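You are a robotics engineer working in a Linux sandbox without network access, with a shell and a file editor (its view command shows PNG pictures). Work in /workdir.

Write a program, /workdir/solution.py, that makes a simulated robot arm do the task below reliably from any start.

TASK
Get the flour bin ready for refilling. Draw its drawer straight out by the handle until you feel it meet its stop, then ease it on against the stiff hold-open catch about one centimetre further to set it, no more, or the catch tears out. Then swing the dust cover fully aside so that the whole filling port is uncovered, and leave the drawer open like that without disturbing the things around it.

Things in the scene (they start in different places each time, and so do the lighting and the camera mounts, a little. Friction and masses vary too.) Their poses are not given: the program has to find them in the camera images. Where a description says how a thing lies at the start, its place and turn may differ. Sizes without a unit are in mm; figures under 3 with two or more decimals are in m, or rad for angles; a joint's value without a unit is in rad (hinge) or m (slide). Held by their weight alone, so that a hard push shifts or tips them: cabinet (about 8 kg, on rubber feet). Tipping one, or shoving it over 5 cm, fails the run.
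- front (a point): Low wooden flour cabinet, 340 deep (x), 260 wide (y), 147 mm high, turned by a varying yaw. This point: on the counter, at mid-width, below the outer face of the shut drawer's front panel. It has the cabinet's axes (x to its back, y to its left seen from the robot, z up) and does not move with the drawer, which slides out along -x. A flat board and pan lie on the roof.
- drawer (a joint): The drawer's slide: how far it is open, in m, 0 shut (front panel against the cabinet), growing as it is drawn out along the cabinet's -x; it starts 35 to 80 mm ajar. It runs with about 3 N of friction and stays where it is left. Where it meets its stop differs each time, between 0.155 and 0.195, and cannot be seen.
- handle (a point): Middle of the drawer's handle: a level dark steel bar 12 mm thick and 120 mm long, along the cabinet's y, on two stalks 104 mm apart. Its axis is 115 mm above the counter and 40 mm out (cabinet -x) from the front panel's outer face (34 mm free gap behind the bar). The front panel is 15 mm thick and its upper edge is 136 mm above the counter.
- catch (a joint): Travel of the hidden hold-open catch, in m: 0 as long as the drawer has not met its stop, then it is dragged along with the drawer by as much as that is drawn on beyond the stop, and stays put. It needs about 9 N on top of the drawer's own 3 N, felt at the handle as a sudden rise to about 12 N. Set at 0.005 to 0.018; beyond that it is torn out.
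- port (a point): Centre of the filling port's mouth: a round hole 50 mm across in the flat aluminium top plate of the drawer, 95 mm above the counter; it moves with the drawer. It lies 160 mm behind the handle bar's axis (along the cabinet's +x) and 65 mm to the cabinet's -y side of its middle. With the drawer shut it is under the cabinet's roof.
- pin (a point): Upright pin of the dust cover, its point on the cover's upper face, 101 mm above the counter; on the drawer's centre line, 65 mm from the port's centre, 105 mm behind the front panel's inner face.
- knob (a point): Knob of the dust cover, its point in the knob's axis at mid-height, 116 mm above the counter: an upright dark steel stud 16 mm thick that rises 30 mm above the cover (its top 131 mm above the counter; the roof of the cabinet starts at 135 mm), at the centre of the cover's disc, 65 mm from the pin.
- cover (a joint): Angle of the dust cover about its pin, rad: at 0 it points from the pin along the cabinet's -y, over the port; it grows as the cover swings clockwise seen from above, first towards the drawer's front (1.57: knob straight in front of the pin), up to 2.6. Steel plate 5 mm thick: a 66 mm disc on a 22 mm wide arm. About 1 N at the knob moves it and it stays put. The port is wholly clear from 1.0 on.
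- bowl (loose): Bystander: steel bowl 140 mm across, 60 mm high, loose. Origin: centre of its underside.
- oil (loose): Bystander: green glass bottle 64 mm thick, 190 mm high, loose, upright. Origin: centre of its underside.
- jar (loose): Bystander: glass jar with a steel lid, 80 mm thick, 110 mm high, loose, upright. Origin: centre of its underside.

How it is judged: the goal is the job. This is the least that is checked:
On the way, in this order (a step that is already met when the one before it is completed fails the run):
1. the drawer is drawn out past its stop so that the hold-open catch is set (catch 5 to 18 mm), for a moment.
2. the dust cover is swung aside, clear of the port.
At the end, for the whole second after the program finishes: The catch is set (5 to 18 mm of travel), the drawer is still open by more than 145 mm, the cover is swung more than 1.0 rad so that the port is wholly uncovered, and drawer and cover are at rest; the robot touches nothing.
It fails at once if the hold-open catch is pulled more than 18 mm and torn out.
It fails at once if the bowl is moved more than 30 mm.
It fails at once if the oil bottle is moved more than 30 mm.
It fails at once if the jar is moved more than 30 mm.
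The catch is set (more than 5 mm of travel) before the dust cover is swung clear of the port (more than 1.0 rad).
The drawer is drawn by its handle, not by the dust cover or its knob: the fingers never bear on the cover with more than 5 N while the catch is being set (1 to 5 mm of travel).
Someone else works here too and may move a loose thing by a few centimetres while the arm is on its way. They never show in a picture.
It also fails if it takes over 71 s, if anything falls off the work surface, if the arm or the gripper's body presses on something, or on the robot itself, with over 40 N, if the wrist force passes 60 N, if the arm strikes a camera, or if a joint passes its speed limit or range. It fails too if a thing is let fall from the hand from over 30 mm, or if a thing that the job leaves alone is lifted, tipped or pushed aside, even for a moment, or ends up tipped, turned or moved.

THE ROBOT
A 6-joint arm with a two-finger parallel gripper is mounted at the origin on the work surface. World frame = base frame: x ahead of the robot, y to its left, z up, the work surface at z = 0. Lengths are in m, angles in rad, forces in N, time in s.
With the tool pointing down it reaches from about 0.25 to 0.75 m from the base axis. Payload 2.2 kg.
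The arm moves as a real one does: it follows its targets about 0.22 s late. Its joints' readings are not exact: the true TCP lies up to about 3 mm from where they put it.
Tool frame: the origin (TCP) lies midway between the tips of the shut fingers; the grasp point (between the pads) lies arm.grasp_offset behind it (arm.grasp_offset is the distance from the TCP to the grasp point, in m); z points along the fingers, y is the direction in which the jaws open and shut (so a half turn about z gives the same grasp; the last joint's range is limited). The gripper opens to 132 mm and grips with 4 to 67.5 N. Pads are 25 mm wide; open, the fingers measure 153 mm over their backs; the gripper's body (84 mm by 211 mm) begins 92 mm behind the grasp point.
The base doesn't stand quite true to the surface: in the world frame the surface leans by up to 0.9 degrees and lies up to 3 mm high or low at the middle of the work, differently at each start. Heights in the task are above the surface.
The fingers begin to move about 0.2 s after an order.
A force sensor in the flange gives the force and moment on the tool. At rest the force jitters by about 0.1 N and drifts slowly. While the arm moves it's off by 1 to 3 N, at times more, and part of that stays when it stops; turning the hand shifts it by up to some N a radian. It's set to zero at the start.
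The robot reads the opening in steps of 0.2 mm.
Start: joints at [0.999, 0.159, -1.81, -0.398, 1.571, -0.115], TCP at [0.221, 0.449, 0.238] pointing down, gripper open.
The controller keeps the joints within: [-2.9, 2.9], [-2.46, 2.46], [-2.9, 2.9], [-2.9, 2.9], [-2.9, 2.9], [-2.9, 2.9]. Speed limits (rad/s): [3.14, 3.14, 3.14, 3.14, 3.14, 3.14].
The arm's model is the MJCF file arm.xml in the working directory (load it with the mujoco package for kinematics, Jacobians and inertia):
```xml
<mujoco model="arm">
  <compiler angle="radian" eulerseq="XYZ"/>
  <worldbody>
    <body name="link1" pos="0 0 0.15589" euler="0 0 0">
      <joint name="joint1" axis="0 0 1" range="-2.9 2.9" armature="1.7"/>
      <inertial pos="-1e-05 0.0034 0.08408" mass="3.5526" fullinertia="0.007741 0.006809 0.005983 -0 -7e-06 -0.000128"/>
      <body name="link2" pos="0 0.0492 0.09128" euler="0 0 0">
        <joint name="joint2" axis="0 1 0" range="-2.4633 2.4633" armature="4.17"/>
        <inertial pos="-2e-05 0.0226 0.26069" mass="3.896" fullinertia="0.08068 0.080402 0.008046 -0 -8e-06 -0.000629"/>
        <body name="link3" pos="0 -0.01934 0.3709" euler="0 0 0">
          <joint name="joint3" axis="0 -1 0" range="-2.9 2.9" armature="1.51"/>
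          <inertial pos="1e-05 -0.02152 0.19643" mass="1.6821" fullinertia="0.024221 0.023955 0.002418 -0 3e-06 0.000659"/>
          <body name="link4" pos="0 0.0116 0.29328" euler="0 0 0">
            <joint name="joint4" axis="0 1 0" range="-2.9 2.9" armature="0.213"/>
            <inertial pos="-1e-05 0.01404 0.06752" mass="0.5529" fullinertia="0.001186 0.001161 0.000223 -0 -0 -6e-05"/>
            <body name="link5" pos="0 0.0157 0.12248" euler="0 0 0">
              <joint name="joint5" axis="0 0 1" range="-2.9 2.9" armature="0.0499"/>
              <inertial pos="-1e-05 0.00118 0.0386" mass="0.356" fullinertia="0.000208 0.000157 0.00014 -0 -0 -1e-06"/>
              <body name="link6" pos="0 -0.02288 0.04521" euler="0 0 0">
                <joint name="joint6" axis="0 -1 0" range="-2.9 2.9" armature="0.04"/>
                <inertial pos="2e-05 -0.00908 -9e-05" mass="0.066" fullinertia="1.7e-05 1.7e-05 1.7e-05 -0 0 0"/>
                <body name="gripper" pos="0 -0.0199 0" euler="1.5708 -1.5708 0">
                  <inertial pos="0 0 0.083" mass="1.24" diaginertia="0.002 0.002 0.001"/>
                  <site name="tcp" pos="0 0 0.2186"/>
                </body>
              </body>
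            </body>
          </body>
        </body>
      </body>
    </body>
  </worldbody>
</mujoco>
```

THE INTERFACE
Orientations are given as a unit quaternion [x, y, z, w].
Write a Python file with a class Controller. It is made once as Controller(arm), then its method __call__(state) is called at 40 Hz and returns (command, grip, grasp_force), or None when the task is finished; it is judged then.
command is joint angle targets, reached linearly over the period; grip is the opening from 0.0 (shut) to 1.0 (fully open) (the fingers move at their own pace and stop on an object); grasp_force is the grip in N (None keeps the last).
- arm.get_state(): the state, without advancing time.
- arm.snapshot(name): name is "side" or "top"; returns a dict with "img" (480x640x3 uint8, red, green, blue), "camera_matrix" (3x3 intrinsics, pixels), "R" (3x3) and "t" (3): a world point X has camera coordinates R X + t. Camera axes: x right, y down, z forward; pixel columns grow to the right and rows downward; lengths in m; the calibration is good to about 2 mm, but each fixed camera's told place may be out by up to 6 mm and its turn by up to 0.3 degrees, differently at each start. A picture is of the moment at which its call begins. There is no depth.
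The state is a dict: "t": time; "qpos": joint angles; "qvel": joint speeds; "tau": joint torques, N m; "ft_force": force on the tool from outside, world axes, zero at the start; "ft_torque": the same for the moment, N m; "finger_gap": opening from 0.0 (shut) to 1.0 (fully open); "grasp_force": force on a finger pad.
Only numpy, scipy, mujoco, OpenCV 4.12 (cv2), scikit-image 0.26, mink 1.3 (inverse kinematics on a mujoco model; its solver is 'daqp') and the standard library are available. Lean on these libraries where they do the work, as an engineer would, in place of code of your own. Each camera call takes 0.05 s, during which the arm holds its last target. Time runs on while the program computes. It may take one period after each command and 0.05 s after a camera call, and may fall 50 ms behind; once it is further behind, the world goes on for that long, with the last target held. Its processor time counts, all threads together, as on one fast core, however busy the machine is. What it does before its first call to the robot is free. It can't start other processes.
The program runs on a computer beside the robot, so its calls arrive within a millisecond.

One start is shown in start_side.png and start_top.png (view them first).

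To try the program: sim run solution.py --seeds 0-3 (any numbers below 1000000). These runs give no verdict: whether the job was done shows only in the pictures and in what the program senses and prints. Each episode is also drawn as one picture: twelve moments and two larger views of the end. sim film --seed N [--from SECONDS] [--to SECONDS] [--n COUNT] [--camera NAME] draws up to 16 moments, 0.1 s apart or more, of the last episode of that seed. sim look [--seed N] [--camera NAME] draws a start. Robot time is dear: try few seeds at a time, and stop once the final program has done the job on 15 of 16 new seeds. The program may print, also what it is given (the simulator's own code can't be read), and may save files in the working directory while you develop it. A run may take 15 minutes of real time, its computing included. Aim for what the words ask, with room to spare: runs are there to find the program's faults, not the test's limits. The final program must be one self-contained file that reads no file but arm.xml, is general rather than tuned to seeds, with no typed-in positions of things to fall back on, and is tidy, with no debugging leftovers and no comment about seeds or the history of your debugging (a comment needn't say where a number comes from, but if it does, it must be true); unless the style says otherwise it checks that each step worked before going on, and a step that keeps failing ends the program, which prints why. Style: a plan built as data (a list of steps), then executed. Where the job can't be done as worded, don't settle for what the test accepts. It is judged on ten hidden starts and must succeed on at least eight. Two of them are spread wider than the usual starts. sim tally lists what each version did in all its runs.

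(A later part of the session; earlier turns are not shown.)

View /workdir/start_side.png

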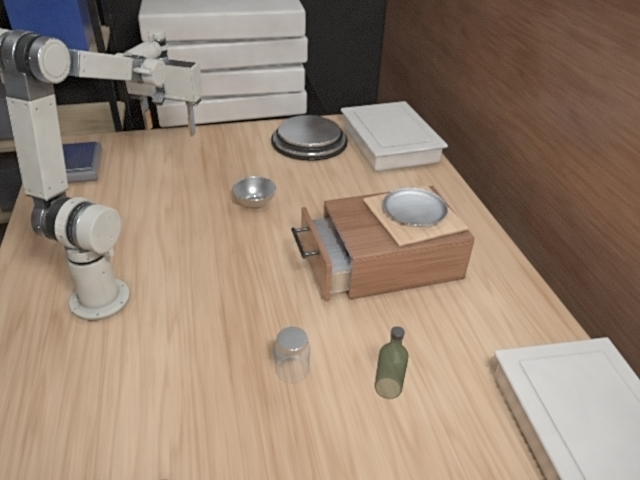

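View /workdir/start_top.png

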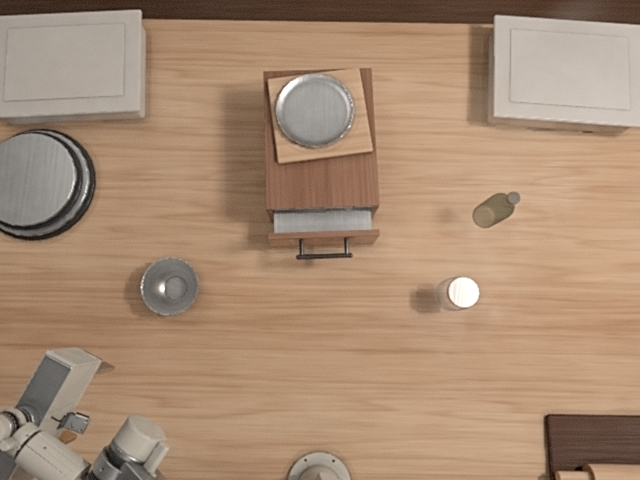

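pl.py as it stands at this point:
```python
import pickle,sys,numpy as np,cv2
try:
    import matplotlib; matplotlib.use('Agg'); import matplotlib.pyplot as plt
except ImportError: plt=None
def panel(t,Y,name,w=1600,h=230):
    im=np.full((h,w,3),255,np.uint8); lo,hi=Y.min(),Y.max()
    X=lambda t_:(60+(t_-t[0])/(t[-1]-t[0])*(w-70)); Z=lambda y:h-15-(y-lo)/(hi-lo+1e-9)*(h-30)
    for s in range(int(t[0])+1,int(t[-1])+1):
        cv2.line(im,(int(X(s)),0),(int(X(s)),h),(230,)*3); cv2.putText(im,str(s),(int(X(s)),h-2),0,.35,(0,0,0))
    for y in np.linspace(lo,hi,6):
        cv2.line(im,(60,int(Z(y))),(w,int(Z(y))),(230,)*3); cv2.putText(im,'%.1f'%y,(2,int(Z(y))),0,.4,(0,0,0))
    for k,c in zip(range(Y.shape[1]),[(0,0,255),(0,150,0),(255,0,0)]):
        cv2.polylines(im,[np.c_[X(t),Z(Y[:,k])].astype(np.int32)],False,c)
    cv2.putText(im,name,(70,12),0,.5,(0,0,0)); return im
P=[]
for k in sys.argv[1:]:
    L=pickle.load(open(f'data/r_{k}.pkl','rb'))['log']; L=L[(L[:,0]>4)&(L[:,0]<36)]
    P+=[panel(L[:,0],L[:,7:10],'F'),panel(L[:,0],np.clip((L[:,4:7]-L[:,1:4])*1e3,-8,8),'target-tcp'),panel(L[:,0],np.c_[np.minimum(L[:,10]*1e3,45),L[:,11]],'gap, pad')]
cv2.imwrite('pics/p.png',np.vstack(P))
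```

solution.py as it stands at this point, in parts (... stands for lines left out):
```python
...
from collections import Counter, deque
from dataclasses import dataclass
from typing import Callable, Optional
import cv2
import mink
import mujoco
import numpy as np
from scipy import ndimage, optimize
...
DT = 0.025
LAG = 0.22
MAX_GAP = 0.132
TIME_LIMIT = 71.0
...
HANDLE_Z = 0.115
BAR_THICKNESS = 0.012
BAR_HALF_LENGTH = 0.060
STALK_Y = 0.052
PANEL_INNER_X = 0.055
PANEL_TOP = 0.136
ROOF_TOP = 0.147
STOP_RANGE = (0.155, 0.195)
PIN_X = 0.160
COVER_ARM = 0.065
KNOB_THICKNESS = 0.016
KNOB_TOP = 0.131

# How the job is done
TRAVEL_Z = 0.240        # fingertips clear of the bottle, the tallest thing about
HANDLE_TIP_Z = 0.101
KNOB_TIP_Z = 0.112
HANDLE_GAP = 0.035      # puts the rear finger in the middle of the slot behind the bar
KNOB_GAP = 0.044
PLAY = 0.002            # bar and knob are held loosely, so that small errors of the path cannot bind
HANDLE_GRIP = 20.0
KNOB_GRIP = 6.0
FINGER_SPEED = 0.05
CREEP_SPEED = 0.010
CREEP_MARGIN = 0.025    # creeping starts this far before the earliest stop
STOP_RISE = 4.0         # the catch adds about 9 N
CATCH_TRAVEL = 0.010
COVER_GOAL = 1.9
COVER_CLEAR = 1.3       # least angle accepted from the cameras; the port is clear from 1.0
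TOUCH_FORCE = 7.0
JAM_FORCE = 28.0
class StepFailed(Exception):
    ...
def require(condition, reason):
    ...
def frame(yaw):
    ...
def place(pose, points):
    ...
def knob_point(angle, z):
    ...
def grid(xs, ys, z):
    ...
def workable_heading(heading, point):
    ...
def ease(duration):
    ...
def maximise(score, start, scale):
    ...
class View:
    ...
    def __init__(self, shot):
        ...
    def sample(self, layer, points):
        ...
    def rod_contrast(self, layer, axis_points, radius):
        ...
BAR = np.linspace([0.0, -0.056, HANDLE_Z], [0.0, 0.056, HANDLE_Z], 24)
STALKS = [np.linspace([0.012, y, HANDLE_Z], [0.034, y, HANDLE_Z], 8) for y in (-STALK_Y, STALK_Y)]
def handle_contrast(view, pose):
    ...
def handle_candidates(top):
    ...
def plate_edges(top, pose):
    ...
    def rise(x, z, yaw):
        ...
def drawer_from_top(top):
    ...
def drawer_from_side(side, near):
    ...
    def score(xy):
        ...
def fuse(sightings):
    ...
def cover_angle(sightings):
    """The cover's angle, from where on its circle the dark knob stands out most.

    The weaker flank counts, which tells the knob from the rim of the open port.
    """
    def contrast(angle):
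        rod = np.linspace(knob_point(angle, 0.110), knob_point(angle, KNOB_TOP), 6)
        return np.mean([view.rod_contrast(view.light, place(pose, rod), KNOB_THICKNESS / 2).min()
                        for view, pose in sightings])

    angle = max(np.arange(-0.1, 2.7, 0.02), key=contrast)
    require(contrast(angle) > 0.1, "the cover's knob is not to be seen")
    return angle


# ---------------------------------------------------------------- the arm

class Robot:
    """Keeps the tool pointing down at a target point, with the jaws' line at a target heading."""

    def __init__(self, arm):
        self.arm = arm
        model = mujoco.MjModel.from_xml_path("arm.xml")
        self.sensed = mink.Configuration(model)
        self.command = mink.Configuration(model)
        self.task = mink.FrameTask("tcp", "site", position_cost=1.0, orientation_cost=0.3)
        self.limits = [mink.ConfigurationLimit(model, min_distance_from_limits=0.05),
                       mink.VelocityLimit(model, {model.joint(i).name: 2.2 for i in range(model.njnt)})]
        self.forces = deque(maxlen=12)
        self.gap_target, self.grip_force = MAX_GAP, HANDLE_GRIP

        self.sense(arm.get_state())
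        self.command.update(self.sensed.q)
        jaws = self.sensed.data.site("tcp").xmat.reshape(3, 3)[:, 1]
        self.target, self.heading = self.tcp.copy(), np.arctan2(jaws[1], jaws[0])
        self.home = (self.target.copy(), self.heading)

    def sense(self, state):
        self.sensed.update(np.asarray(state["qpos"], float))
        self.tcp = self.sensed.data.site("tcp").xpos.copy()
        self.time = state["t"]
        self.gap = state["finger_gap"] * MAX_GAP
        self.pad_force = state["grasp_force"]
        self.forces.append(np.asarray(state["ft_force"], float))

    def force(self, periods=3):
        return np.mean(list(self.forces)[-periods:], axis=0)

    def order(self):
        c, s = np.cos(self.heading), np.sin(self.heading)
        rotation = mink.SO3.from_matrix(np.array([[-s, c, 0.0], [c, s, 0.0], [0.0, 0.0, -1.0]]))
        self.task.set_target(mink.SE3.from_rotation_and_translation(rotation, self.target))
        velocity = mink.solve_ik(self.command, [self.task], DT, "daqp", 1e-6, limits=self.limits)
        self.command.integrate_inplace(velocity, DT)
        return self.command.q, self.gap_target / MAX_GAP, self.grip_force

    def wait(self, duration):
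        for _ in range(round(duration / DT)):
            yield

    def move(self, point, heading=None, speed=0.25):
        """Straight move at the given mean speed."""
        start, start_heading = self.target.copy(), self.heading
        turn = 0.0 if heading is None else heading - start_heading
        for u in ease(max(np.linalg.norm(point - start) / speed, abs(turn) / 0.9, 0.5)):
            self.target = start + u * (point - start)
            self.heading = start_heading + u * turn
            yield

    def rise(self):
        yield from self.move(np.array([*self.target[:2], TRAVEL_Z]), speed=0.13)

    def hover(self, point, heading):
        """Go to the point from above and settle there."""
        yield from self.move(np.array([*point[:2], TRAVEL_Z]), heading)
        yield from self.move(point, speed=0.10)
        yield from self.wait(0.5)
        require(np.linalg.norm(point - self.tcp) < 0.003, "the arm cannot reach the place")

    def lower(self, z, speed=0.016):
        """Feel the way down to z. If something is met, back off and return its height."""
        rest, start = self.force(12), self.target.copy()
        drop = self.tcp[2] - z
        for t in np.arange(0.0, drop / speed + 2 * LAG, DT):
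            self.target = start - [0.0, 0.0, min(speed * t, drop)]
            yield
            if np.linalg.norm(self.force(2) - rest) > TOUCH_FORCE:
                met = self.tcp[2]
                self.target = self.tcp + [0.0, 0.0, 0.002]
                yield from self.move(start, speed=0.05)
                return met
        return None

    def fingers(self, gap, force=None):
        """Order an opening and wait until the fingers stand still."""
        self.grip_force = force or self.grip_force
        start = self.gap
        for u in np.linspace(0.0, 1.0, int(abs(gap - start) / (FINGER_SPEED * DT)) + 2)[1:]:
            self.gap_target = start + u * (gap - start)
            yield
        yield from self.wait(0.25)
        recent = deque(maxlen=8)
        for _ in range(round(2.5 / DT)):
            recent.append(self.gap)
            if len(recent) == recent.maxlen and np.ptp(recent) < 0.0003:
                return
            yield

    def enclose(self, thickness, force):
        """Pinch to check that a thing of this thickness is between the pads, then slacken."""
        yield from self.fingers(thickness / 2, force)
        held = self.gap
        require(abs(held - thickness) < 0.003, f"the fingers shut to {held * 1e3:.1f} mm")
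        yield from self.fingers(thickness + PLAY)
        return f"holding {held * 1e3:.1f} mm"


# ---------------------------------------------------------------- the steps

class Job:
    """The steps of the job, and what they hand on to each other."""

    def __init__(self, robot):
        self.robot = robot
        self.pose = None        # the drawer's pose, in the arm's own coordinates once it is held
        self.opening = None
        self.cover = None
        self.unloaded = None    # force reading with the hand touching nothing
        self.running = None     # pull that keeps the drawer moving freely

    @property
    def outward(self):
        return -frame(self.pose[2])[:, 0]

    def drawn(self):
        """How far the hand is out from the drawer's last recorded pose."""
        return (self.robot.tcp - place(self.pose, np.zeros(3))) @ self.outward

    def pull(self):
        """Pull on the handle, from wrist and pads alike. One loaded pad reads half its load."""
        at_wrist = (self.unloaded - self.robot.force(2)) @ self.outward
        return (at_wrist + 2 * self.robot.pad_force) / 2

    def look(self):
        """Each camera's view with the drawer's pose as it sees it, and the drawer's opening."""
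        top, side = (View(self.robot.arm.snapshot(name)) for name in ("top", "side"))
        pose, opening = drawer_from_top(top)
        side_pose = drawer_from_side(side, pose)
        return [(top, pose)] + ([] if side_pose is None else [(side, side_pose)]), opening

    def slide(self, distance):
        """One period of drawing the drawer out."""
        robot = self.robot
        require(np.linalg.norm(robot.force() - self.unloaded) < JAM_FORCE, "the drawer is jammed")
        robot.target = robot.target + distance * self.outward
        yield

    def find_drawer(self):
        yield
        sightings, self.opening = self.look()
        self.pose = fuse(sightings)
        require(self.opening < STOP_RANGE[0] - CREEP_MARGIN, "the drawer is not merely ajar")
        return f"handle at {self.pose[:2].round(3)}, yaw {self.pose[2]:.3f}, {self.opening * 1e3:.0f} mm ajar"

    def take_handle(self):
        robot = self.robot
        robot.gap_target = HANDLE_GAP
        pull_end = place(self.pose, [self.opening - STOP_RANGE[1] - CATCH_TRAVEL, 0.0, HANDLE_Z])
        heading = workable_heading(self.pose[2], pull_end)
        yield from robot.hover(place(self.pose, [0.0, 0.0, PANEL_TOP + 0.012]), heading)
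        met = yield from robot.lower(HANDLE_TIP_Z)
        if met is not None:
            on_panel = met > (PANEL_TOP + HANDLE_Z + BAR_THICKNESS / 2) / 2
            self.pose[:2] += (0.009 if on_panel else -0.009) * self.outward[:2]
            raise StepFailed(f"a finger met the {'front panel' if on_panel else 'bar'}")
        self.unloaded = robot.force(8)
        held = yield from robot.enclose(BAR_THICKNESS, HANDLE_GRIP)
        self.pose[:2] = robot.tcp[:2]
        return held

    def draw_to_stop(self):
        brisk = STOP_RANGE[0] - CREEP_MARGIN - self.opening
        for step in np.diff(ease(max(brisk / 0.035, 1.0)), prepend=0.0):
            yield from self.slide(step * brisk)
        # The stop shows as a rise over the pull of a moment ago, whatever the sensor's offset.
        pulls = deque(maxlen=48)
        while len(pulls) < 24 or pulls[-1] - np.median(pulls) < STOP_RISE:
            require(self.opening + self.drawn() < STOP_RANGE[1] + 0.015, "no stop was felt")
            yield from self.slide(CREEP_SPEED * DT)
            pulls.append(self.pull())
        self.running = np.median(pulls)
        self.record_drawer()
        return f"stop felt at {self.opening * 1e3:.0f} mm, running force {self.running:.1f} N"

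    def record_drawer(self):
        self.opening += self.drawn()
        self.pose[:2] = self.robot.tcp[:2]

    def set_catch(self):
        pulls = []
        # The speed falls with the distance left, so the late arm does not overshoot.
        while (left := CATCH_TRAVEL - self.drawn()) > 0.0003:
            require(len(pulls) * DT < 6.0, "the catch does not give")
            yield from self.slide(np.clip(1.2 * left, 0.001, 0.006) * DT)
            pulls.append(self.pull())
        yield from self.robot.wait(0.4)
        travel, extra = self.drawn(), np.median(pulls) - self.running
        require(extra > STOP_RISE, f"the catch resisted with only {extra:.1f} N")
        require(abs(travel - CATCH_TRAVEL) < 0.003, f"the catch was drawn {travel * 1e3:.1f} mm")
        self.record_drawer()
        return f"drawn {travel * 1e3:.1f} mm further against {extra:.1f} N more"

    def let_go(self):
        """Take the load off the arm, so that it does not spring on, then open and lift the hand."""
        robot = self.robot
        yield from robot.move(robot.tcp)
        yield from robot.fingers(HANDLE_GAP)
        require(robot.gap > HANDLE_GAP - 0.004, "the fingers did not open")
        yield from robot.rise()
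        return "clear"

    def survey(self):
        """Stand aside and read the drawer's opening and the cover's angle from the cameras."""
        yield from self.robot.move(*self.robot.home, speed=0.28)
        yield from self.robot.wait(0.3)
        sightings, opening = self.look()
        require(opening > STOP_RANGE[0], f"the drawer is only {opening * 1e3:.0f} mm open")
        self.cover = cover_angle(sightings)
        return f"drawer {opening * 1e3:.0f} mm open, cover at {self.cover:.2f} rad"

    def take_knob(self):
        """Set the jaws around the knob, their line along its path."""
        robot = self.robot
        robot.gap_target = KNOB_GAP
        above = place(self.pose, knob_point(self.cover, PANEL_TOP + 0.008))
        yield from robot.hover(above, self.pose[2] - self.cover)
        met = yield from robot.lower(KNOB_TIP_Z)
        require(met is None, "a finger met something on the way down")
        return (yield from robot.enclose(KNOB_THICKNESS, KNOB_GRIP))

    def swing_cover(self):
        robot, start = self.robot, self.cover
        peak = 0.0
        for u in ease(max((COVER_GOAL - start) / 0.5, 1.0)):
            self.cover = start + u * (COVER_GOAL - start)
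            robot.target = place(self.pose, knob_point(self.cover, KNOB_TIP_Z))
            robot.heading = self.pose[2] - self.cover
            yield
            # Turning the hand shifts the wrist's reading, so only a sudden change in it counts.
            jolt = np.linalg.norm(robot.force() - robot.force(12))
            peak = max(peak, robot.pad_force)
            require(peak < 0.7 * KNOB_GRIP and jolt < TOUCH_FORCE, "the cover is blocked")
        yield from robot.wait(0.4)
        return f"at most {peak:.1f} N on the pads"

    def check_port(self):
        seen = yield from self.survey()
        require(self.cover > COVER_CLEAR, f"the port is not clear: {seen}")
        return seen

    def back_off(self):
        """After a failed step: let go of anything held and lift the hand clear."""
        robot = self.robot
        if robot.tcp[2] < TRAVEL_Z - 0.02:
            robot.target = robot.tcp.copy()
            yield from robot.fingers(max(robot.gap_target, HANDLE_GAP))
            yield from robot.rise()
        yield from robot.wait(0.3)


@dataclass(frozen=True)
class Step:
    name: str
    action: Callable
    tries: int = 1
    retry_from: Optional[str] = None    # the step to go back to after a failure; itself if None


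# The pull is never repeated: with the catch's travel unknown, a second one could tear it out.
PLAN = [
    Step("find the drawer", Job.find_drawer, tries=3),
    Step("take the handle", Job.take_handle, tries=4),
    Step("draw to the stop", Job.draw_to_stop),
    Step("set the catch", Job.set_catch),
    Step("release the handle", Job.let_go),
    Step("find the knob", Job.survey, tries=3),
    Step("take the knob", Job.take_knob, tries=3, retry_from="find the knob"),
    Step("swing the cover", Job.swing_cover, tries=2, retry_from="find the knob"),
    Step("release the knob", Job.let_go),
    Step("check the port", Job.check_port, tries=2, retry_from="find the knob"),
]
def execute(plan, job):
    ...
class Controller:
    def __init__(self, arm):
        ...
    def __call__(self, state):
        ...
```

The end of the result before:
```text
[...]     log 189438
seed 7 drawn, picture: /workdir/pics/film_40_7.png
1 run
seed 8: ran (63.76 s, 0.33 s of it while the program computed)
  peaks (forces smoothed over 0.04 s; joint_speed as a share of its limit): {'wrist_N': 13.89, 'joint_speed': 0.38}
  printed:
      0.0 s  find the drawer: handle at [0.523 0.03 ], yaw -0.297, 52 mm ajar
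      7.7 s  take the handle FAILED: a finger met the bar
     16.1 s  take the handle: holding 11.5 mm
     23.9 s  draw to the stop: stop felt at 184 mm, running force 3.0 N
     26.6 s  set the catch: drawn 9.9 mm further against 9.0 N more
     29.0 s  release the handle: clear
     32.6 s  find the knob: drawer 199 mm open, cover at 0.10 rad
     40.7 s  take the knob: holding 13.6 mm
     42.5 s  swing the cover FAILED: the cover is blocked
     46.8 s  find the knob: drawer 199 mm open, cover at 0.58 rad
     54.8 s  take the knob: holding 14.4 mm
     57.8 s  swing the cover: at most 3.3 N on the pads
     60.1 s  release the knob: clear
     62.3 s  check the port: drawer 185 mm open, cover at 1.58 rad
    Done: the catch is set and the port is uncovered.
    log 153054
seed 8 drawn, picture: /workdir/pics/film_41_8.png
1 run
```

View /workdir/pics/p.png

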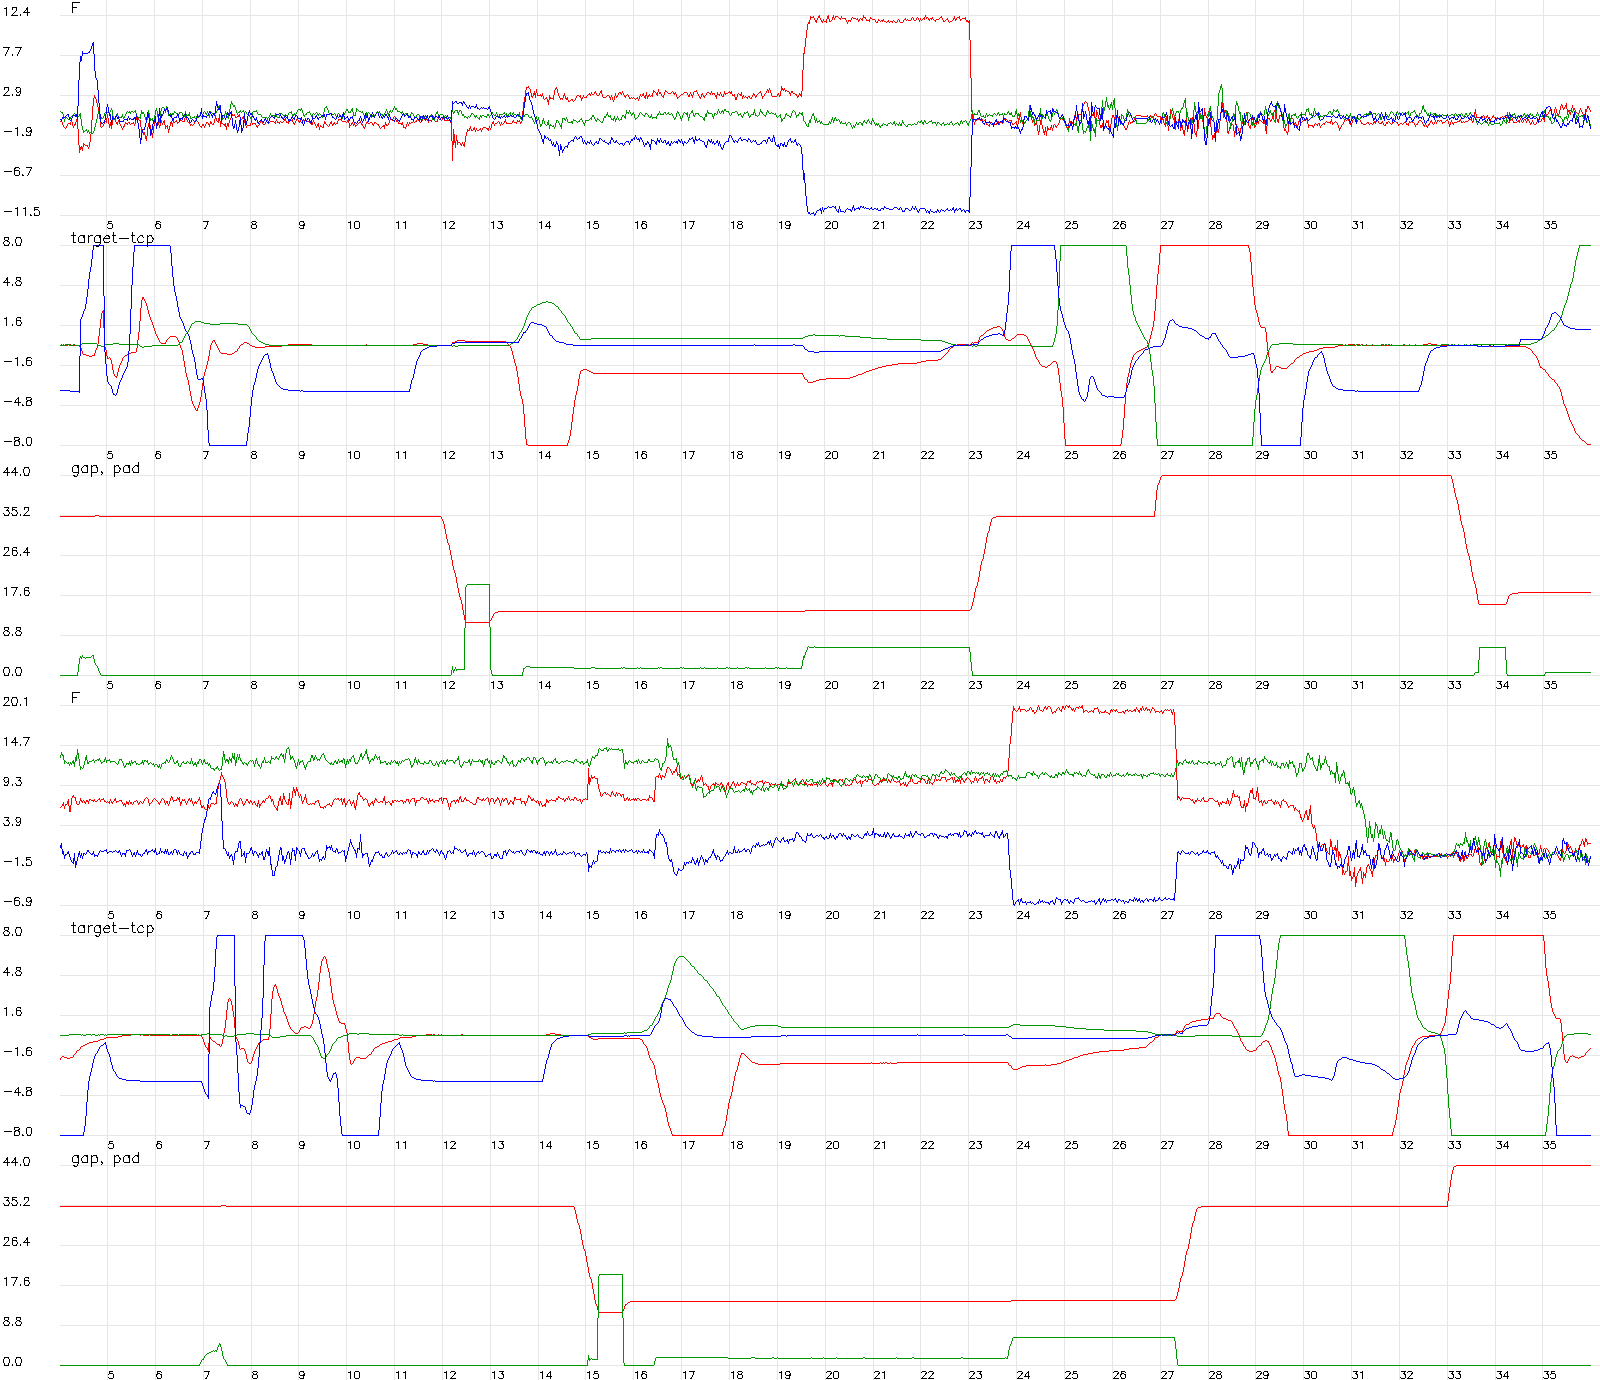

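```bash
cd /workdir; python3 - <<'E'
s=open('solution.py').read()
def rep(a,b):
    global s
    assert s.count(a)==1,a
    s=s.replace(a,b)
a=s.index('    def take_knob'); b=s.index('    def swing_cover')
s=s[:a]+'''    def feel_knob(self):
        """Take out the cameras' error along the cover's arm, the way in which the knob cannot give.

        In a light pinch the first finger to arrive stalls on the knob: the opening left tells how
        far off centre it is, and the wrist force to which side.
        """
        robot = self.robot
        heading = self.pose[2] - self.cover - np.pi / 2
        along_arm = frame(heading)[:, 0]
        robot.gap_target = KNOB_GAP
        yield from robot.hover(place(self.pose, knob_point(self.cover, PANEL_TOP + 0.008)), heading)
        met = yield from robot.lower(KNOB_TIP_Z)
        require(met is None, "a finger met something on the way down")
        rest = robot.force(8)
        yield from robot.fingers(KNOB_THICKNESS / 2, FEELING_GRIP)
        require(robot.gap > KNOB_THICKNESS - 0.003, "the knob is not between the fingers")
        offset = np.sign((robot.force(6) - rest) @ along_arm) * (robot.gap - KNOB_THICKNESS) / 2
        self.pose[:2] += offset * along_arm[:2]
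        yield from robot.fingers(robot.gap + 0.014)
        return f"{offset * 1e3:.1f} mm off centre"

    def take_knob(self):
        """Turn the jaws around the knob until their line lies along its path, and close them."""
        knob = place(self.pose, knob_point(self.cover, KNOB_TIP_Z))
        yield from self.robot.move(knob, self.pose[2] - self.cover)
        return (yield from self.robot.enclose(KNOB_THICKNESS, KNOB_GRIP))

'''+s[b:]
rep("KNOB_GAP = 0.044","KNOB_GAP = 0.052")
rep("KNOB_GRIP = 6.0\n","KNOB_GRIP = 6.0\nFEELING_GRIP = 4.0\n")
rep('''    Step("take the knob", Job.take_knob, tries=3,''','''    Step("feel the knob", Job.feel_knob, tries=2, retry_from="find the knob"),
    Step("take the knob", Job.take_knob, tries=2,''')
rep("robot.gap + 0.014","robot.gap + 0.018")
open('solution.py','w').write(s)
E
mk(){ cat solution.py > $1; cat >> $1 <<E

_f=fuse
def fuse(s):
    p=_f(s); p[:2]+=(frame(p[2])@np.array([$2,$3,0]))[:2]; return p
E
cat devtail.py >> $1; }
mk devA.py 0 0.011; mk devB.py 0 -0.011
sim run devA.py --seeds 7; sim run devB.py --seeds 8; sed -i 's/>4)&(L\[:,0\]<36/>22)\&(L[:,0]<46/' pl.py; python3 pl.py 189438 153054
```

View /workdir/pics/p.png

```text
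seed 7: ran (43.12 s, 0.22 s of it while the program computed)
  peaks (forces smoothed over 0.04 s; joint_speed as a share of its limit): {'wrist_N': 16.42, 'joint_speed': 0.52}
  printed:
      0.0 s  find the drawer: handle at [0.47 0.04], yaw -0.229, 73 mm ajar
      8.4 s  take the handle: holding 11.5 mm
     14.0 s  draw to the stop: stop felt at 167 mm, running force 3.1 N
     16.8 s  set the catch: drawn 9.9 mm further against 9.0 N more
     19.2 s  release the handle: clear
     20.9 s  find the knob: drawer 176 mm open, cover at 0.00 rad
     29.5 s  feel the knob: 9.5 mm off centre
     33.0 s  take the knob: holding 15.6 mm
     37.2 s  swing the cover: at most 0.6 N on the pads
     39.5 s  release the knob: clear
     41.6 s  check the port: drawer 176 mm open, cover at 1.90 rad
    Done: the catch is set and the port is uncovered.
    log 189438
seed 7 drawn, picture: /workdir/pics/film_42_7.png
1 run
seed 8: ran (46.38 s, 0.17 s of it while the program computed)
  peaks (forces smoothed over 0.04 s; joint_speed as a share of its limit): {'wrist_N': 14.16, 'joint_speed': 0.51}
  printed:
      0.0 s  find the drawer: handle at [0.539 0.025], yaw -0.297, 52 mm ajar
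      8.6 s  take the handle: holding 11.5 mm
     17.2 s  draw to the stop: stop felt at 191 mm, running force 3.0 N
     19.9 s  set the catch: drawn 9.9 mm further against 9.0 N more
     22.4 s  release the handle: clear
     24.1 s  find the knob: drawer 199 mm open, cover at 0.10 rad
     32.7 s  feel the knob: -13.4 mm off centre
     36.4 s  take the knob: holding 15.6 mm
     40.4 s  swing the cover: at most 0.6 N on the pads
     42.7 s  release the knob: clear
     44.9 s  check the port: drawer 199 mm open, cover at 1.88 rad
    Done: the catch is set and the port is uncovered.
    log 153054
seed 8 drawn, picture: /workdir/pics/film_43_8.png
1 run
```

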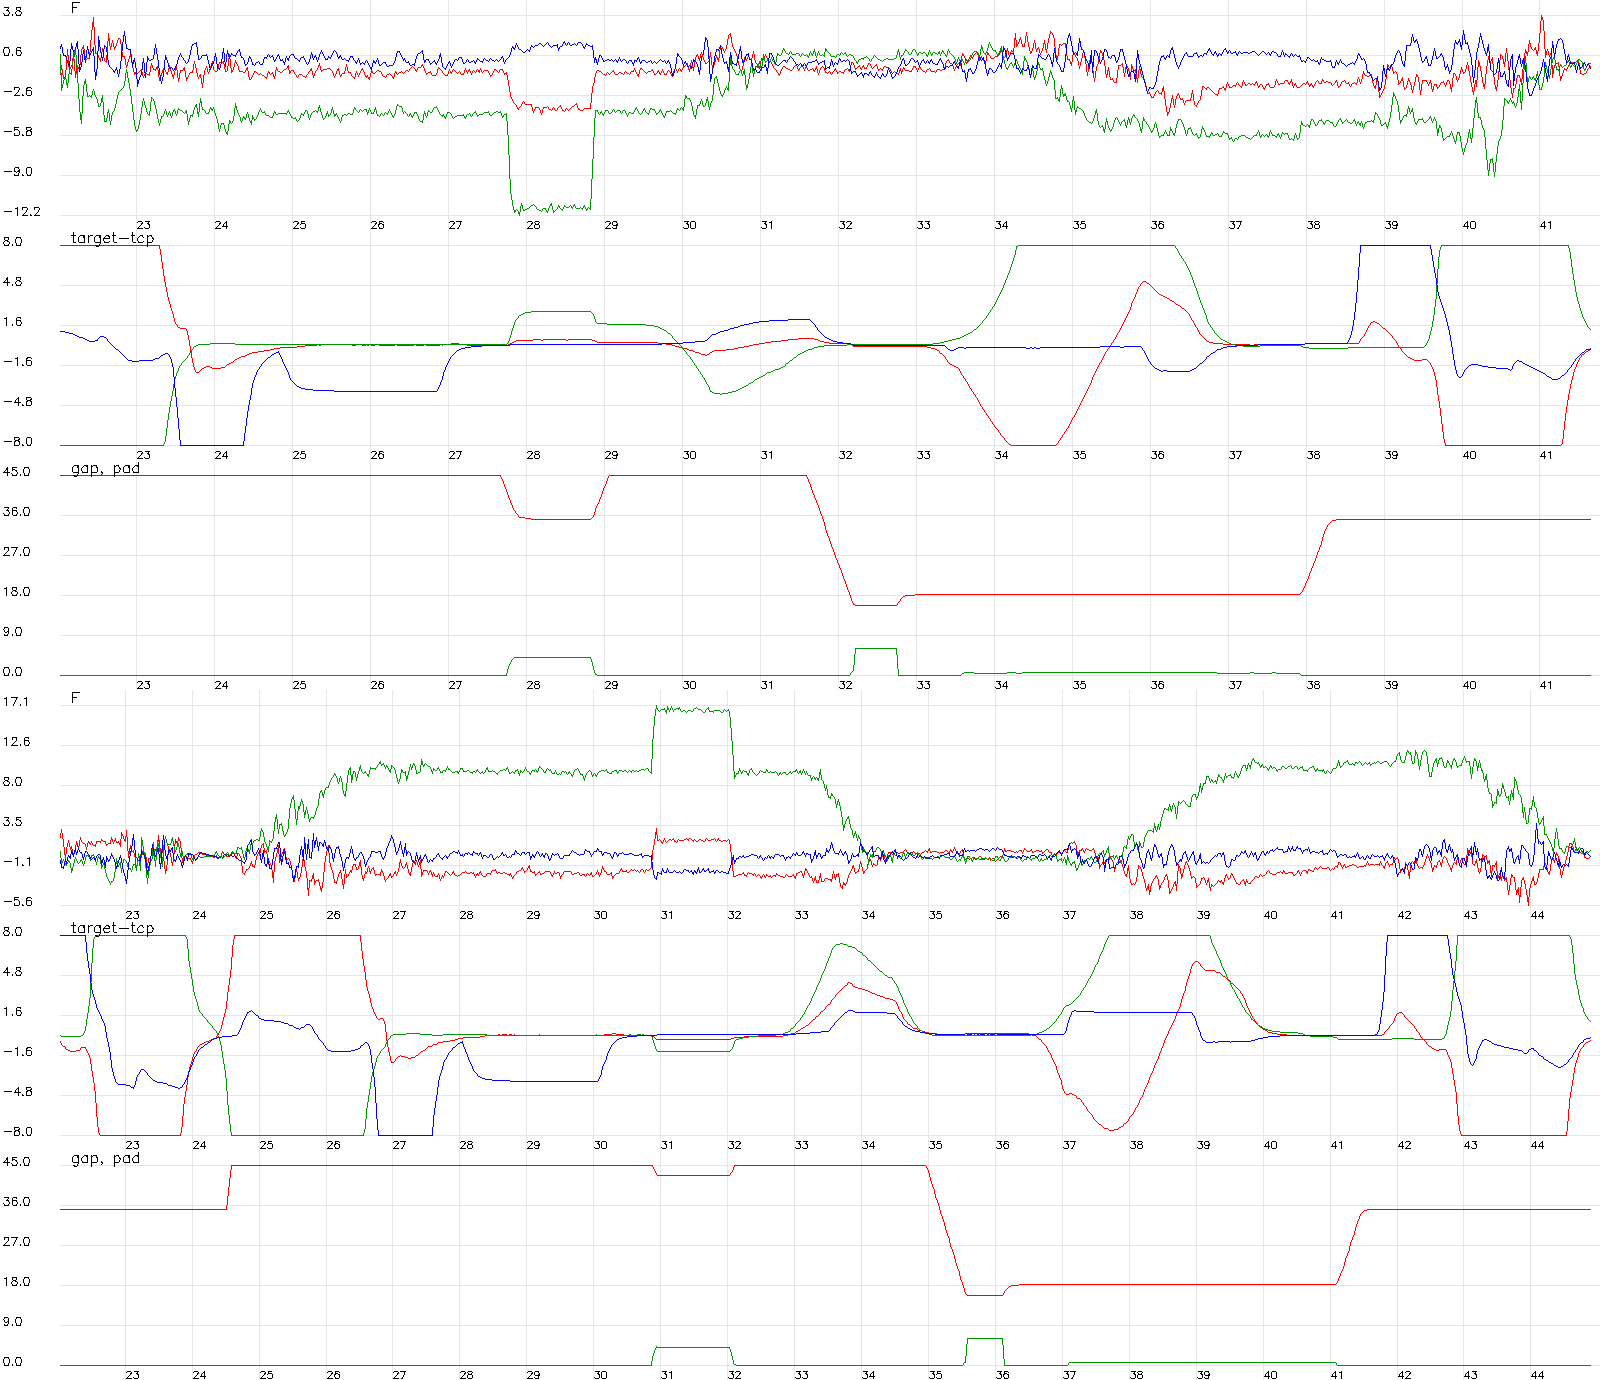

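```bash
cd /workdir; python3 - <<'E'
s=open('solution.py').read()
def rep(a,b):
    global s
    assert s.count(a)==1,a
    s=s.replace(a,b)
rep('''        offset = np.sign((robot.force(6) - rest) @ along_arm) * (robot.gap - KNOB_THICKNESS) / 2
''','''        side = np.sign((robot.force(6) - rest) @ along_arm)
        offset = side * (robot.gap - KNOB_THICKNESS) / 2 + (robot.tcp - robot.target) @ along_arm
''')
old='''    def record_drawer(self):
        self.opening += self.drawn()
        self.pose[:2] = self.robot.tcp[:2]

'''
rep(old,'')
rep("    def pull(self):",'''    def record_drawer(self):
        """Note that the drawer has come along with the hand."""
        self.opening += self.drawn()
        self.pose[:2] = self.robot.tcp[:2]

    def pull(self):''')
open('solution.py','w').write(s)
E
sed -n '200,480p' solution.py; sim run solution.py --seeds 2000-2007
```

```text

def drawer_from_side(side, near):
    """The drawer's pose according to the side camera, or None if that cannot see the handle."""
    def score(xy):
        return handle_contrast(side, [*xy, near[2]])

    span = np.arange(-0.024, 0.025, 0.004)
    guess = max(grid(span, span, 0.0).reshape(-1, 3)[:, :2] + near[:2], key=score)
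    xy = maximise(score, guess, np.array([0.002, 0.002]))
    return np.array([*xy, near[2]]) if score(xy) > 0.25 else None


def fuse(sightings):
    """Pose that best fits each camera's line of sight to the handle and the handle's known height."""
    height_error, aim_error = 0.003, 0.0035
    normal = np.diag([0.0, 0.0, height_error**-2])
    moment = normal @ [0.0, 0.0, HANDLE_Z]
    for view, pose in sightings:
        point = np.array([*pose[:2], HANDLE_Z])
        ray = point - view.eye
        weight = (np.eye(3) - np.outer(ray, ray) / (ray @ ray)) / (aim_error**2 * (ray @ ray))
        normal = normal + weight
        moment = moment + weight @ point
    return np.array([*np.linalg.solve(normal, moment)[:2], sightings[0][1][2]])


def cover_angle(sightings):
    """The cover's angle, from where on its circle the dark knob stands out most.

    The weaker flank counts, which tells the knob from the rim of the open port.
    """
    def contrast(angle):
        rod = np.linspace(knob_point(angle, 0.110), knob_point(angle, KNOB_TOP), 6)
        return np.mean([view.rod_contrast(view.light, place(pose, rod), KNOB_THICKNESS / 2).min()
                        for view, pose in sightings])

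    angle = max(np.arange(-0.1, 2.7, 0.02), key=contrast)
    require(contrast(angle) > 0.1, "the cover's knob is not to be seen")
    return angle


# ---------------------------------------------------------------- the arm

class Robot:
    """Keeps the tool pointing down at a target point, with the jaws' line at a target heading."""

    def __init__(self, arm):
        self.arm = arm
        model = mujoco.MjModel.from_xml_path("arm.xml")
        self.sensed = mink.Configuration(model)
        self.command = mink.Configuration(model)
        self.task = mink.FrameTask("tcp", "site", position_cost=1.0, orientation_cost=0.3)
        self.limits = [mink.ConfigurationLimit(model, min_distance_from_limits=0.05),
                       mink.VelocityLimit(model, {model.joint(i).name: 2.2 for i in range(model.njnt)})]
        self.forces = deque(maxlen=12)
        self.gap_target, self.grip_force = MAX_GAP, HANDLE_GRIP

        self.sense(arm.get_state())
        self.command.update(self.sensed.q)
        jaws = self.sensed.data.site("tcp").xmat.reshape(3, 3)[:, 1]
        self.target, self.heading = self.tcp.copy(), np.arctan2(jaws[1], jaws[0])
        self.home = (self.target.copy(), self.heading)

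    def sense(self, state):
        self.sensed.update(np.asarray(state["qpos"], float))
        self.tcp = self.sensed.data.site("tcp").xpos.copy()
        self.time = state["t"]
        self.gap = state["finger_gap"] * MAX_GAP
        self.pad_force = state["grasp_force"]
        self.forces.append(np.asarray(state["ft_force"], float))

    def force(self, periods=3):
        return np.mean(list(self.forces)[-periods:], axis=0)

    def order(self):
        c, s = np.cos(self.heading), np.sin(self.heading)
        rotation = mink.SO3.from_matrix(np.array([[-s, c, 0.0], [c, s, 0.0], [0.0, 0.0, -1.0]]))
        self.task.set_target(mink.SE3.from_rotation_and_translation(rotation, self.target))
        velocity = mink.solve_ik(self.command, [self.task], DT, "daqp", 1e-6, limits=self.limits)
        self.command.integrate_inplace(velocity, DT)
        return self.command.q, self.gap_target / MAX_GAP, self.grip_force

    def wait(self, duration):
        for _ in range(round(duration / DT)):
            yield

    def move(self, point, heading=None, speed=0.25):
        """Straight move at the given mean speed."""
        start, start_heading = self.target.copy(), self.heading
        turn = 0.0 if heading is None else heading - start_heading
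        for u in ease(max(np.linalg.norm(point - start) / speed, abs(turn) / 0.9, 0.5)):
            self.target = start + u * (point - start)
            self.heading = start_heading + u * turn
            yield

    def rise(self):
        yield from self.move(np.array([*self.target[:2], TRAVEL_Z]), speed=0.13)

    def hover(self, point, heading):
        """Go to the point from above and settle there."""
        yield from self.move(np.array([*point[:2], TRAVEL_Z]), heading)
        yield from self.move(point, speed=0.10)
        yield from self.wait(0.5)
        require(np.linalg.norm(point - self.tcp) < 0.003, "the arm cannot reach the place")

    def lower(self, z, speed=0.016):
        """Feel the way down to z. If something is met, back off and return its height."""
        rest, start = self.force(12), self.target.copy()
        drop = self.tcp[2] - z
        for t in np.arange(0.0, drop / speed + 2 * LAG, DT):
            self.target = start - [0.0, 0.0, min(speed * t, drop)]
            yield
            if np.linalg.norm(self.force(2) - rest) > TOUCH_FORCE:
                met = self.tcp[2]
                self.target = self.tcp + [0.0, 0.0, 0.002]
                yield from self.move(start, speed=0.05)
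                return met
        return None

    def fingers(self, gap, force=None):
        """Order an opening and wait until the fingers stand still."""
        self.grip_force = force or self.grip_force
        start = self.gap
        for u in np.linspace(0.0, 1.0, int(abs(gap - start) / (FINGER_SPEED * DT)) + 2)[1:]:
            self.gap_target = start + u * (gap - start)
            yield
        yield from self.wait(0.25)
        recent = deque(maxlen=8)
        for _ in range(round(2.5 / DT)):
            recent.append(self.gap)
            if len(recent) == recent.maxlen and np.ptp(recent) < 0.0003:
                return
            yield

    def enclose(self, thickness, force):
        """Pinch to check that a thing of this thickness is between the pads, then slacken."""
        yield from self.fingers(thickness / 2, force)
        held = self.gap
        require(abs(held - thickness) < 0.003, f"the fingers shut to {held * 1e3:.1f} mm")
        yield from self.fingers(thickness + PLAY)
        return f"holding {held * 1e3:.1f} mm"


# ---------------------------------------------------------------- the steps

class Job:
    """The steps of the job, and what they hand on to each other."""

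    def __init__(self, robot):
        self.robot = robot
        self.pose = None        # the drawer's pose, in the arm's own coordinates once it is held
        self.opening = None
        self.cover = None
        self.unloaded = None    # force reading with the hand touching nothing
        self.running = None     # pull that keeps the drawer moving freely

    @property
    def outward(self):
        return -frame(self.pose[2])[:, 0]

    def drawn(self):
        """How far the hand is out from the drawer's last recorded pose."""
        return (self.robot.tcp - place(self.pose, np.zeros(3))) @ self.outward

    def record_drawer(self):
        """Note that the drawer has come along with the hand."""
        self.opening += self.drawn()
        self.pose[:2] = self.robot.tcp[:2]

    def pull(self):
        """Pull on the handle, from wrist and pads alike. One loaded pad reads half its load."""
        at_wrist = (self.unloaded - self.robot.force(2)) @ self.outward
        return (at_wrist + 2 * self.robot.pad_force) / 2

    def look(self):
        """Each camera's view with the drawer's pose as it sees it, and the drawer's opening."""
        top, side = (View(self.robot.arm.snapshot(name)) for name in ("top", "side"))
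        pose, opening = drawer_from_top(top)
        side_pose = drawer_from_side(side, pose)
        return [(top, pose)] + ([] if side_pose is None else [(side, side_pose)]), opening

    def slide(self, distance):
        """One period of drawing the drawer out."""
        robot = self.robot
        require(np.linalg.norm(robot.force() - self.unloaded) < JAM_FORCE, "the drawer is jammed")
        robot.target = robot.target + distance * self.outward
        yield

    def find_drawer(self):
        yield
        sightings, self.opening = self.look()
        self.pose = fuse(sightings)
        require(self.opening < STOP_RANGE[0] - CREEP_MARGIN, "the drawer is not merely ajar")
        return f"handle at {self.pose[:2].round(3)}, yaw {self.pose[2]:.3f}, {self.opening * 1e3:.0f} mm ajar"

    def take_handle(self):
        robot = self.robot
        robot.gap_target = HANDLE_GAP
        pull_end = place(self.pose, [self.opening - STOP_RANGE[1] - CATCH_TRAVEL, 0.0, HANDLE_Z])
        heading = workable_heading(self.pose[2], pull_end)
        yield from robot.hover(place(self.pose, [0.0, 0.0, PANEL_TOP + 0.012]), heading)
        met = yield from robot.lower(HANDLE_TIP_Z)
        if met is not None:
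            on_panel = met > (PANEL_TOP + HANDLE_Z + BAR_THICKNESS / 2) / 2
            self.pose[:2] += (0.009 if on_panel else -0.009) * self.outward[:2]
            raise StepFailed(f"a finger met the {'front panel' if on_panel else 'bar'}")
        self.unloaded = robot.force(8)
        held = yield from robot.enclose(BAR_THICKNESS, HANDLE_GRIP)
        self.pose[:2] = robot.tcp[:2]
        return held

    def draw_to_stop(self):
        brisk = STOP_RANGE[0] - CREEP_MARGIN - self.opening
        for step in np.diff(ease(max(brisk / 0.035, 1.0)), prepend=0.0):
            yield from self.slide(step * brisk)
        # The stop shows as a rise over the pull of a moment ago, whatever the sensor's offset.
        pulls = deque(maxlen=48)
        while len(pulls) < 24 or pulls[-1] - np.median(pulls) < STOP_RISE:
            require(self.opening + self.drawn() < STOP_RANGE[1] + 0.015, "no stop was felt")
            yield from self.slide(CREEP_SPEED * DT)
            pulls.append(self.pull())
        self.running = np.median(pulls)
        self.record_drawer()
        return f"stop felt at {self.opening * 1e3:.0f} mm, running force {self.running:.1f} N"

    def set_catch(self):
        pulls = []
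        # The speed falls with the distance left, so the late arm does not overshoot.
        while (left := CATCH_TRAVEL - self.drawn()) > 0.0003:
            require(len(pulls) * DT < 6.0, "the catch does not give")
            yield from self.slide(np.clip(1.2 * left, 0.001, 0.006) * DT)
            pulls.append(self.pull())
        yield from self.robot.wait(0.4)
        travel, extra = self.drawn(), np.median(pulls) - self.running
        require(extra > STOP_RISE, f"the catch resisted with only {extra:.1f} N")
        require(abs(travel - CATCH_TRAVEL) < 0.003, f"the catch was drawn {travel * 1e3:.1f} mm")
        self.record_drawer()
        return f"drawn {travel * 1e3:.1f} mm further against {extra:.1f} N more"

    def let_go(self):
        """Take the load off the arm, so that it does not spring on, then open and lift the hand."""
        robot = self.robot
        yield from robot.move(robot.tcp)
        yield from robot.fingers(HANDLE_GAP)
        require(robot.gap > HANDLE_GAP - 0.004, "the fingers did not open")
        yield from robot.rise()
        return "clear"

    def survey(self):
        """Stand aside and read the drawer's opening and the cover's angle from the cameras."""
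        yield from self.robot.move(*self.robot.home, speed=0.28)
        yield from self.robot.wait(0.3)
        sightings, opening = self.look()
        require(opening > STOP_RANGE[0], f"the drawer is only {opening * 1e3:.0f} mm open")
        self.cover = cover_angle(sightings)
        return f"drawer {opening * 1e3:.0f} mm open, cover at {self.cover:.2f} rad"

    def feel_knob(self):
        """Take out the cameras' error along the cover's arm, the way in which the knob cannot give.

        In a light pinch the first finger to arrive stalls on the knob: the opening left tells how
        far off centre it is, and the wrist force to which side.
        """
        robot = self.robot
        heading = self.pose[2] - self.cover - np.pi / 2
        along_arm = frame(heading)[:, 0]
        robot.gap_target = KNOB_GAP
        yield from robot.hover(place(self.pose, knob_point(self.cover, PANEL_TOP + 0.008)), heading)
        met = yield from robot.lower(KNOB_TIP_Z)
        require(met is None, "a finger met something on the way down")
        rest = robot.force(8)
        yield from robot.fingers(KNOB_THICKNESS / 2, FEELING_GRIP)
        require(robot.gap > KNOB_THICKNESS - 0.003, "the knob is not between the fingers")
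        side = np.sign((robot.force(6) - rest) @ along_arm)
        offset = side * (robot.gap - KNOB_THICKNESS) / 2 + (robot.tcp - robot.target) @ along_arm
        self.pose[:2] += offset * along_arm[:2]
        yield from robot.fingers(robot.gap + 0.018)
        return f"{offset * 1e3:.1f} mm off centre"

    def take_knob(self):
        """Turn the jaws around the knob until their line lies along its path, and close them."""
seed 2000: ran (44.11 s, 0.23 s of it while the program computed)
  peaks (forces smoothed over 0.04 s; joint_speed as a share of its limit): {'wrist_N': 16.73, 'joint_speed': 0.52}
  printed:
      0.0 s  find the drawer: handle at [0.558 0.104], yaw -0.274, 46 mm ajar
      8.4 s  take the handle: holding 11.5 mm
     16.0 s  draw to the stop: stop felt at 180 mm, running force 3.1 N
     18.8 s  set the catch: drawn 9.9 mm further against 9.1 N more
     21.2 s  release the handle: clear
     22.8 s  find the knob: drawer 190 mm open, cover at 0.24 rad
     31.2 s  feel the knob: 4.3 mm off centre
     34.4 s  take the knob: holding 15.8 mm
     38.1 s  swing the cover: at most 0.6 N on the pads
     40.4 s  release the knob: clear
     42.6 s  check the port: drawer 190 mm open, cover at 1.94 rad
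    Done: the catch is set and the port is uncovered.
seed 2001: ran (46.98 s, 0.2 s of it while the program computed)
  peaks (forces smoothed over 0.04 s; joint_speed as a share of its limit): {'wrist_N': 13.35, 'joint_speed': 0.68}
  printed:
      0.0 s  find the drawer: handle at [ 0.562 -0.122], yaw 0.488, 50 mm ajar
      9.2 s  take the handle: holding 11.5 mm
     16.6 s  draw to the stop: stop felt at 179 mm, running force 3.4 N
     19.5 s  set the catch: drawn 9.9 mm further against 8.8 N more
     21.9 s  release the handle: clear
     24.6 s  find the knob: drawer 182 mm open, cover at 0.24 rad
     33.7 s  feel the knob: 2.4 mm off centre
     36.9 s  take the knob: holding 15.8 mm
     40.6 s  swing the cover: at most 0.6 N on the pads
     42.9 s  release the knob: clear
     45.5 s  check the port: drawer 182 mm open, cover at 1.82 rad
    Done: the catch is set and the port is uncovered.
seed 2002: ran (43.58 s, 0.21 s of it while the program computed)
  peaks (forces smoothed over 0.04 s; joint_speed as a share of its limit): {'wrist_N': 14.0, 'joint_speed': 0.52}
  printed:
      0.0 s  find the drawer: handle at [0.529 0.244], yaw -0.188, 42 mm ajar
      8.0 s  take the handle: holding 11.5 mm
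     16.0 s  draw to the stop: stop felt at 183 mm, running force 3.2 N
     18.8 s  set the catch: drawn 9.9 mm further against 9.0 N more
     21.2 s  release the handle: clear
     22.4 s  find the knob: drawer 193 mm open, cover at 0.08 rad
     30.3 s  feel the knob: 8.2 mm off centre
     33.7 s  take the knob: holding 15.8 mm
     37.7 s  swing the cover: at most 0.6 N on the pads
     40.0 s  release the knob: clear
     42.1 s  check the port: drawer 193 mm open, cover at 1.80 rad
    Done: the catch is set and the port is uncovered.
seed 2003: ran (45.12 s, 0.17 s of it while the program computed)
  peaks (forces smoothed over 0.04 s; joint_speed as a share of its limit): {'wrist_N': 17.22, 'joint_speed': 0.67}
  printed:
      0.0 s  find the drawer: handle at [0.507 0.122], yaw 0.236, 40 mm ajar
      8.3 s  take the handle: holding 11.5 mm
     17.5 s  draw to the stop: stop felt at 194 mm, running force 3.1 N
     20.2 s  set the catch: drawn 9.9 mm further against 9.0 N more
     22.6 s  release the handle: clear
     24.3 s  find the knob: drawer 202 mm open, cover at 0.06 rad
     32.4 s  feel the knob: 2.3 mm off centre
     35.6 s  take the knob: holding 15.6 mm
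     39.7 s  swing the cover: at most 0.6 N on the pads
     41.9 s  release the knob: clear
     43.6 s  check the port: drawer 202 mm open, cover at 1.88 rad
    Done: the catch is set and the port is uncovered.
seed 2004: ran (47.51 s, 0.18 s of it while the program computed)
  peaks (forces smoothed over 0.04 s; joint_speed as a share of its limit): {'wrist_N': 13.65, 'joint_speed': 0.64}
  printed:
      0.0 s  find the drawer: handle at [ 0.575 -0.115], yaw 0.270, 37 mm ajar
      9.2 s  take the handle: holding 11.5 mm
     17.2 s  draw to the stop: stop felt at 181 mm, running force 3.2 N
     20.0 s  set the catch: drawn 9.9 mm further against 9.0 N more
     22.4 s  release the handle: clear
     25.0 s  find the knob: drawer 187 mm open, cover at 0.14 rad
     34.1 s  feel the knob: 1.3 mm off centre
     37.3 s  take the knob: holding 15.8 mm
     41.2 s  swing the cover: at most 0.6 N on the pads
     43.5 s  release the knob: clear
     46.0 s  check the port: drawer 187 mm open, cover at 1.86 rad
    Done: the catch is set and the port is uncovered.
seed 2005: ran (43.63 s, 0.13 s of it while the program computed)
  peaks (forces smoothed over 0.04 s; joint_speed as a share of its limit): {'wrist_N': 17.17, 'joint_speed': 0.62}
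  printed:
      0.0 s  find the drawer: handle at [ 0.492 -0.117], yaw 0.121, 61 mm ajar
      9.0 s  take the handle: holding 11.5 mm
     13.7 s  draw to the stop: stop felt at 156 mm, running force 2.9 N
     16.4 s  set the catch: drawn 9.9 mm further against 9.2 N more
     18.8 s  release the handle: clear
     21.3 s  find the knob: drawer 164 mm open, cover at 0.14 rad
     30.3 s  feel the knob: 3.8 mm off centre
     33.5 s  take the knob: holding 15.6 mm
     37.4 s  swing the cover: at most 0.6 N on the pads
     39.7 s  release the knob: clear
     42.2 s  check the port: drawer 164 mm open, cover at 1.88 rad
    Done: the catch is set and the port is uncovered.
seed 2006: ran (42.61 s, 0.23 s of it while the program computed)
  peaks (forces smoothed over 0.04 s; joint_speed as a share of its limit): {'wrist_N': 17.15, 'joint_speed': 0.53}
  printed:
      0.0 s  find the drawer: handle at [0.507 0.113], yaw -0.062, 77 mm ajar
      8.3 s  take the handle: holding 11.5 mm
     14.5 s  draw to the stop: stop felt at 174 mm, running force 3.3 N
     17.2 s  set the catch: drawn 9.9 mm further against 9.1 N more
     19.6 s  release the handle: clear
     21.2 s  find the knob: drawer 175 mm open, cover at 0.02 rad
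     29.6 s  feel the knob: -0.1 mm off centre
     32.7 s  take the knob: holding 15.6 mm
     36.9 s  swing the cover: at most 0.6 N on the pads
     39.2 s  release the knob: clear
     41.1 s  check the port: drawer 175 mm open, cover at 1.80 rad
    Done: the catch is set and the port is uncovered.
seed 2007: ran (44.55 s, 0.2 s of it while the program computed)
  peaks (forces smoothed over 0.04 s; joint_speed as a share of its limit): {'wrist_N': 17.03, 'joint_speed': 0.52}
  printed:
      0.0 s  find the drawer: handle at [ 0.542 -0.056], yaw -0.184, 61 mm ajar
      8.9 s  take the handle: holding 11.5 mm
     15.3 s  draw to the stop: stop felt at 171 mm, running force 3.0 N
     18.0 s  set the catch: drawn 9.9 mm further against 9.2 N more
     20.4 s  release the handle: clear
     22.5 s  find the knob: drawer 175 mm open, cover at 0.18 rad
     31.5 s  feel the knob: 3.0 mm off centre
     34.7 s  take the knob: holding 15.6 mm
     38.5 s  swing the cover: at most 0.6 N on the pads
     40.8 s  release the knob: clear
     43.1 s  check the port: drawer 175 mm open, cover at 1.88 rad
    Done: the catch is set and the port is uncovered.
seed 2000 drawn, picture: /workdir/pics/film_51_2000.png
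seed 2001 drawn, picture: /workdir/pics/film_51_2001.png
seed 2002 drawn, picture: /workdir/pics/film_51_2002.png
seed 2003 drawn, picture: /workdir/pics/film_51_2003.png
seed 2004 drawn, picture: /workdir/pics/film_51_2004.png
seed 2005 drawn, picture: /workdir/pics/film_51_2005.png
seed 2006 drawn, picture: /workdir/pics/film_51_2006.png
seed 2007 drawn, picture: /workdir/pics/film_51_2007.png
8 run
```

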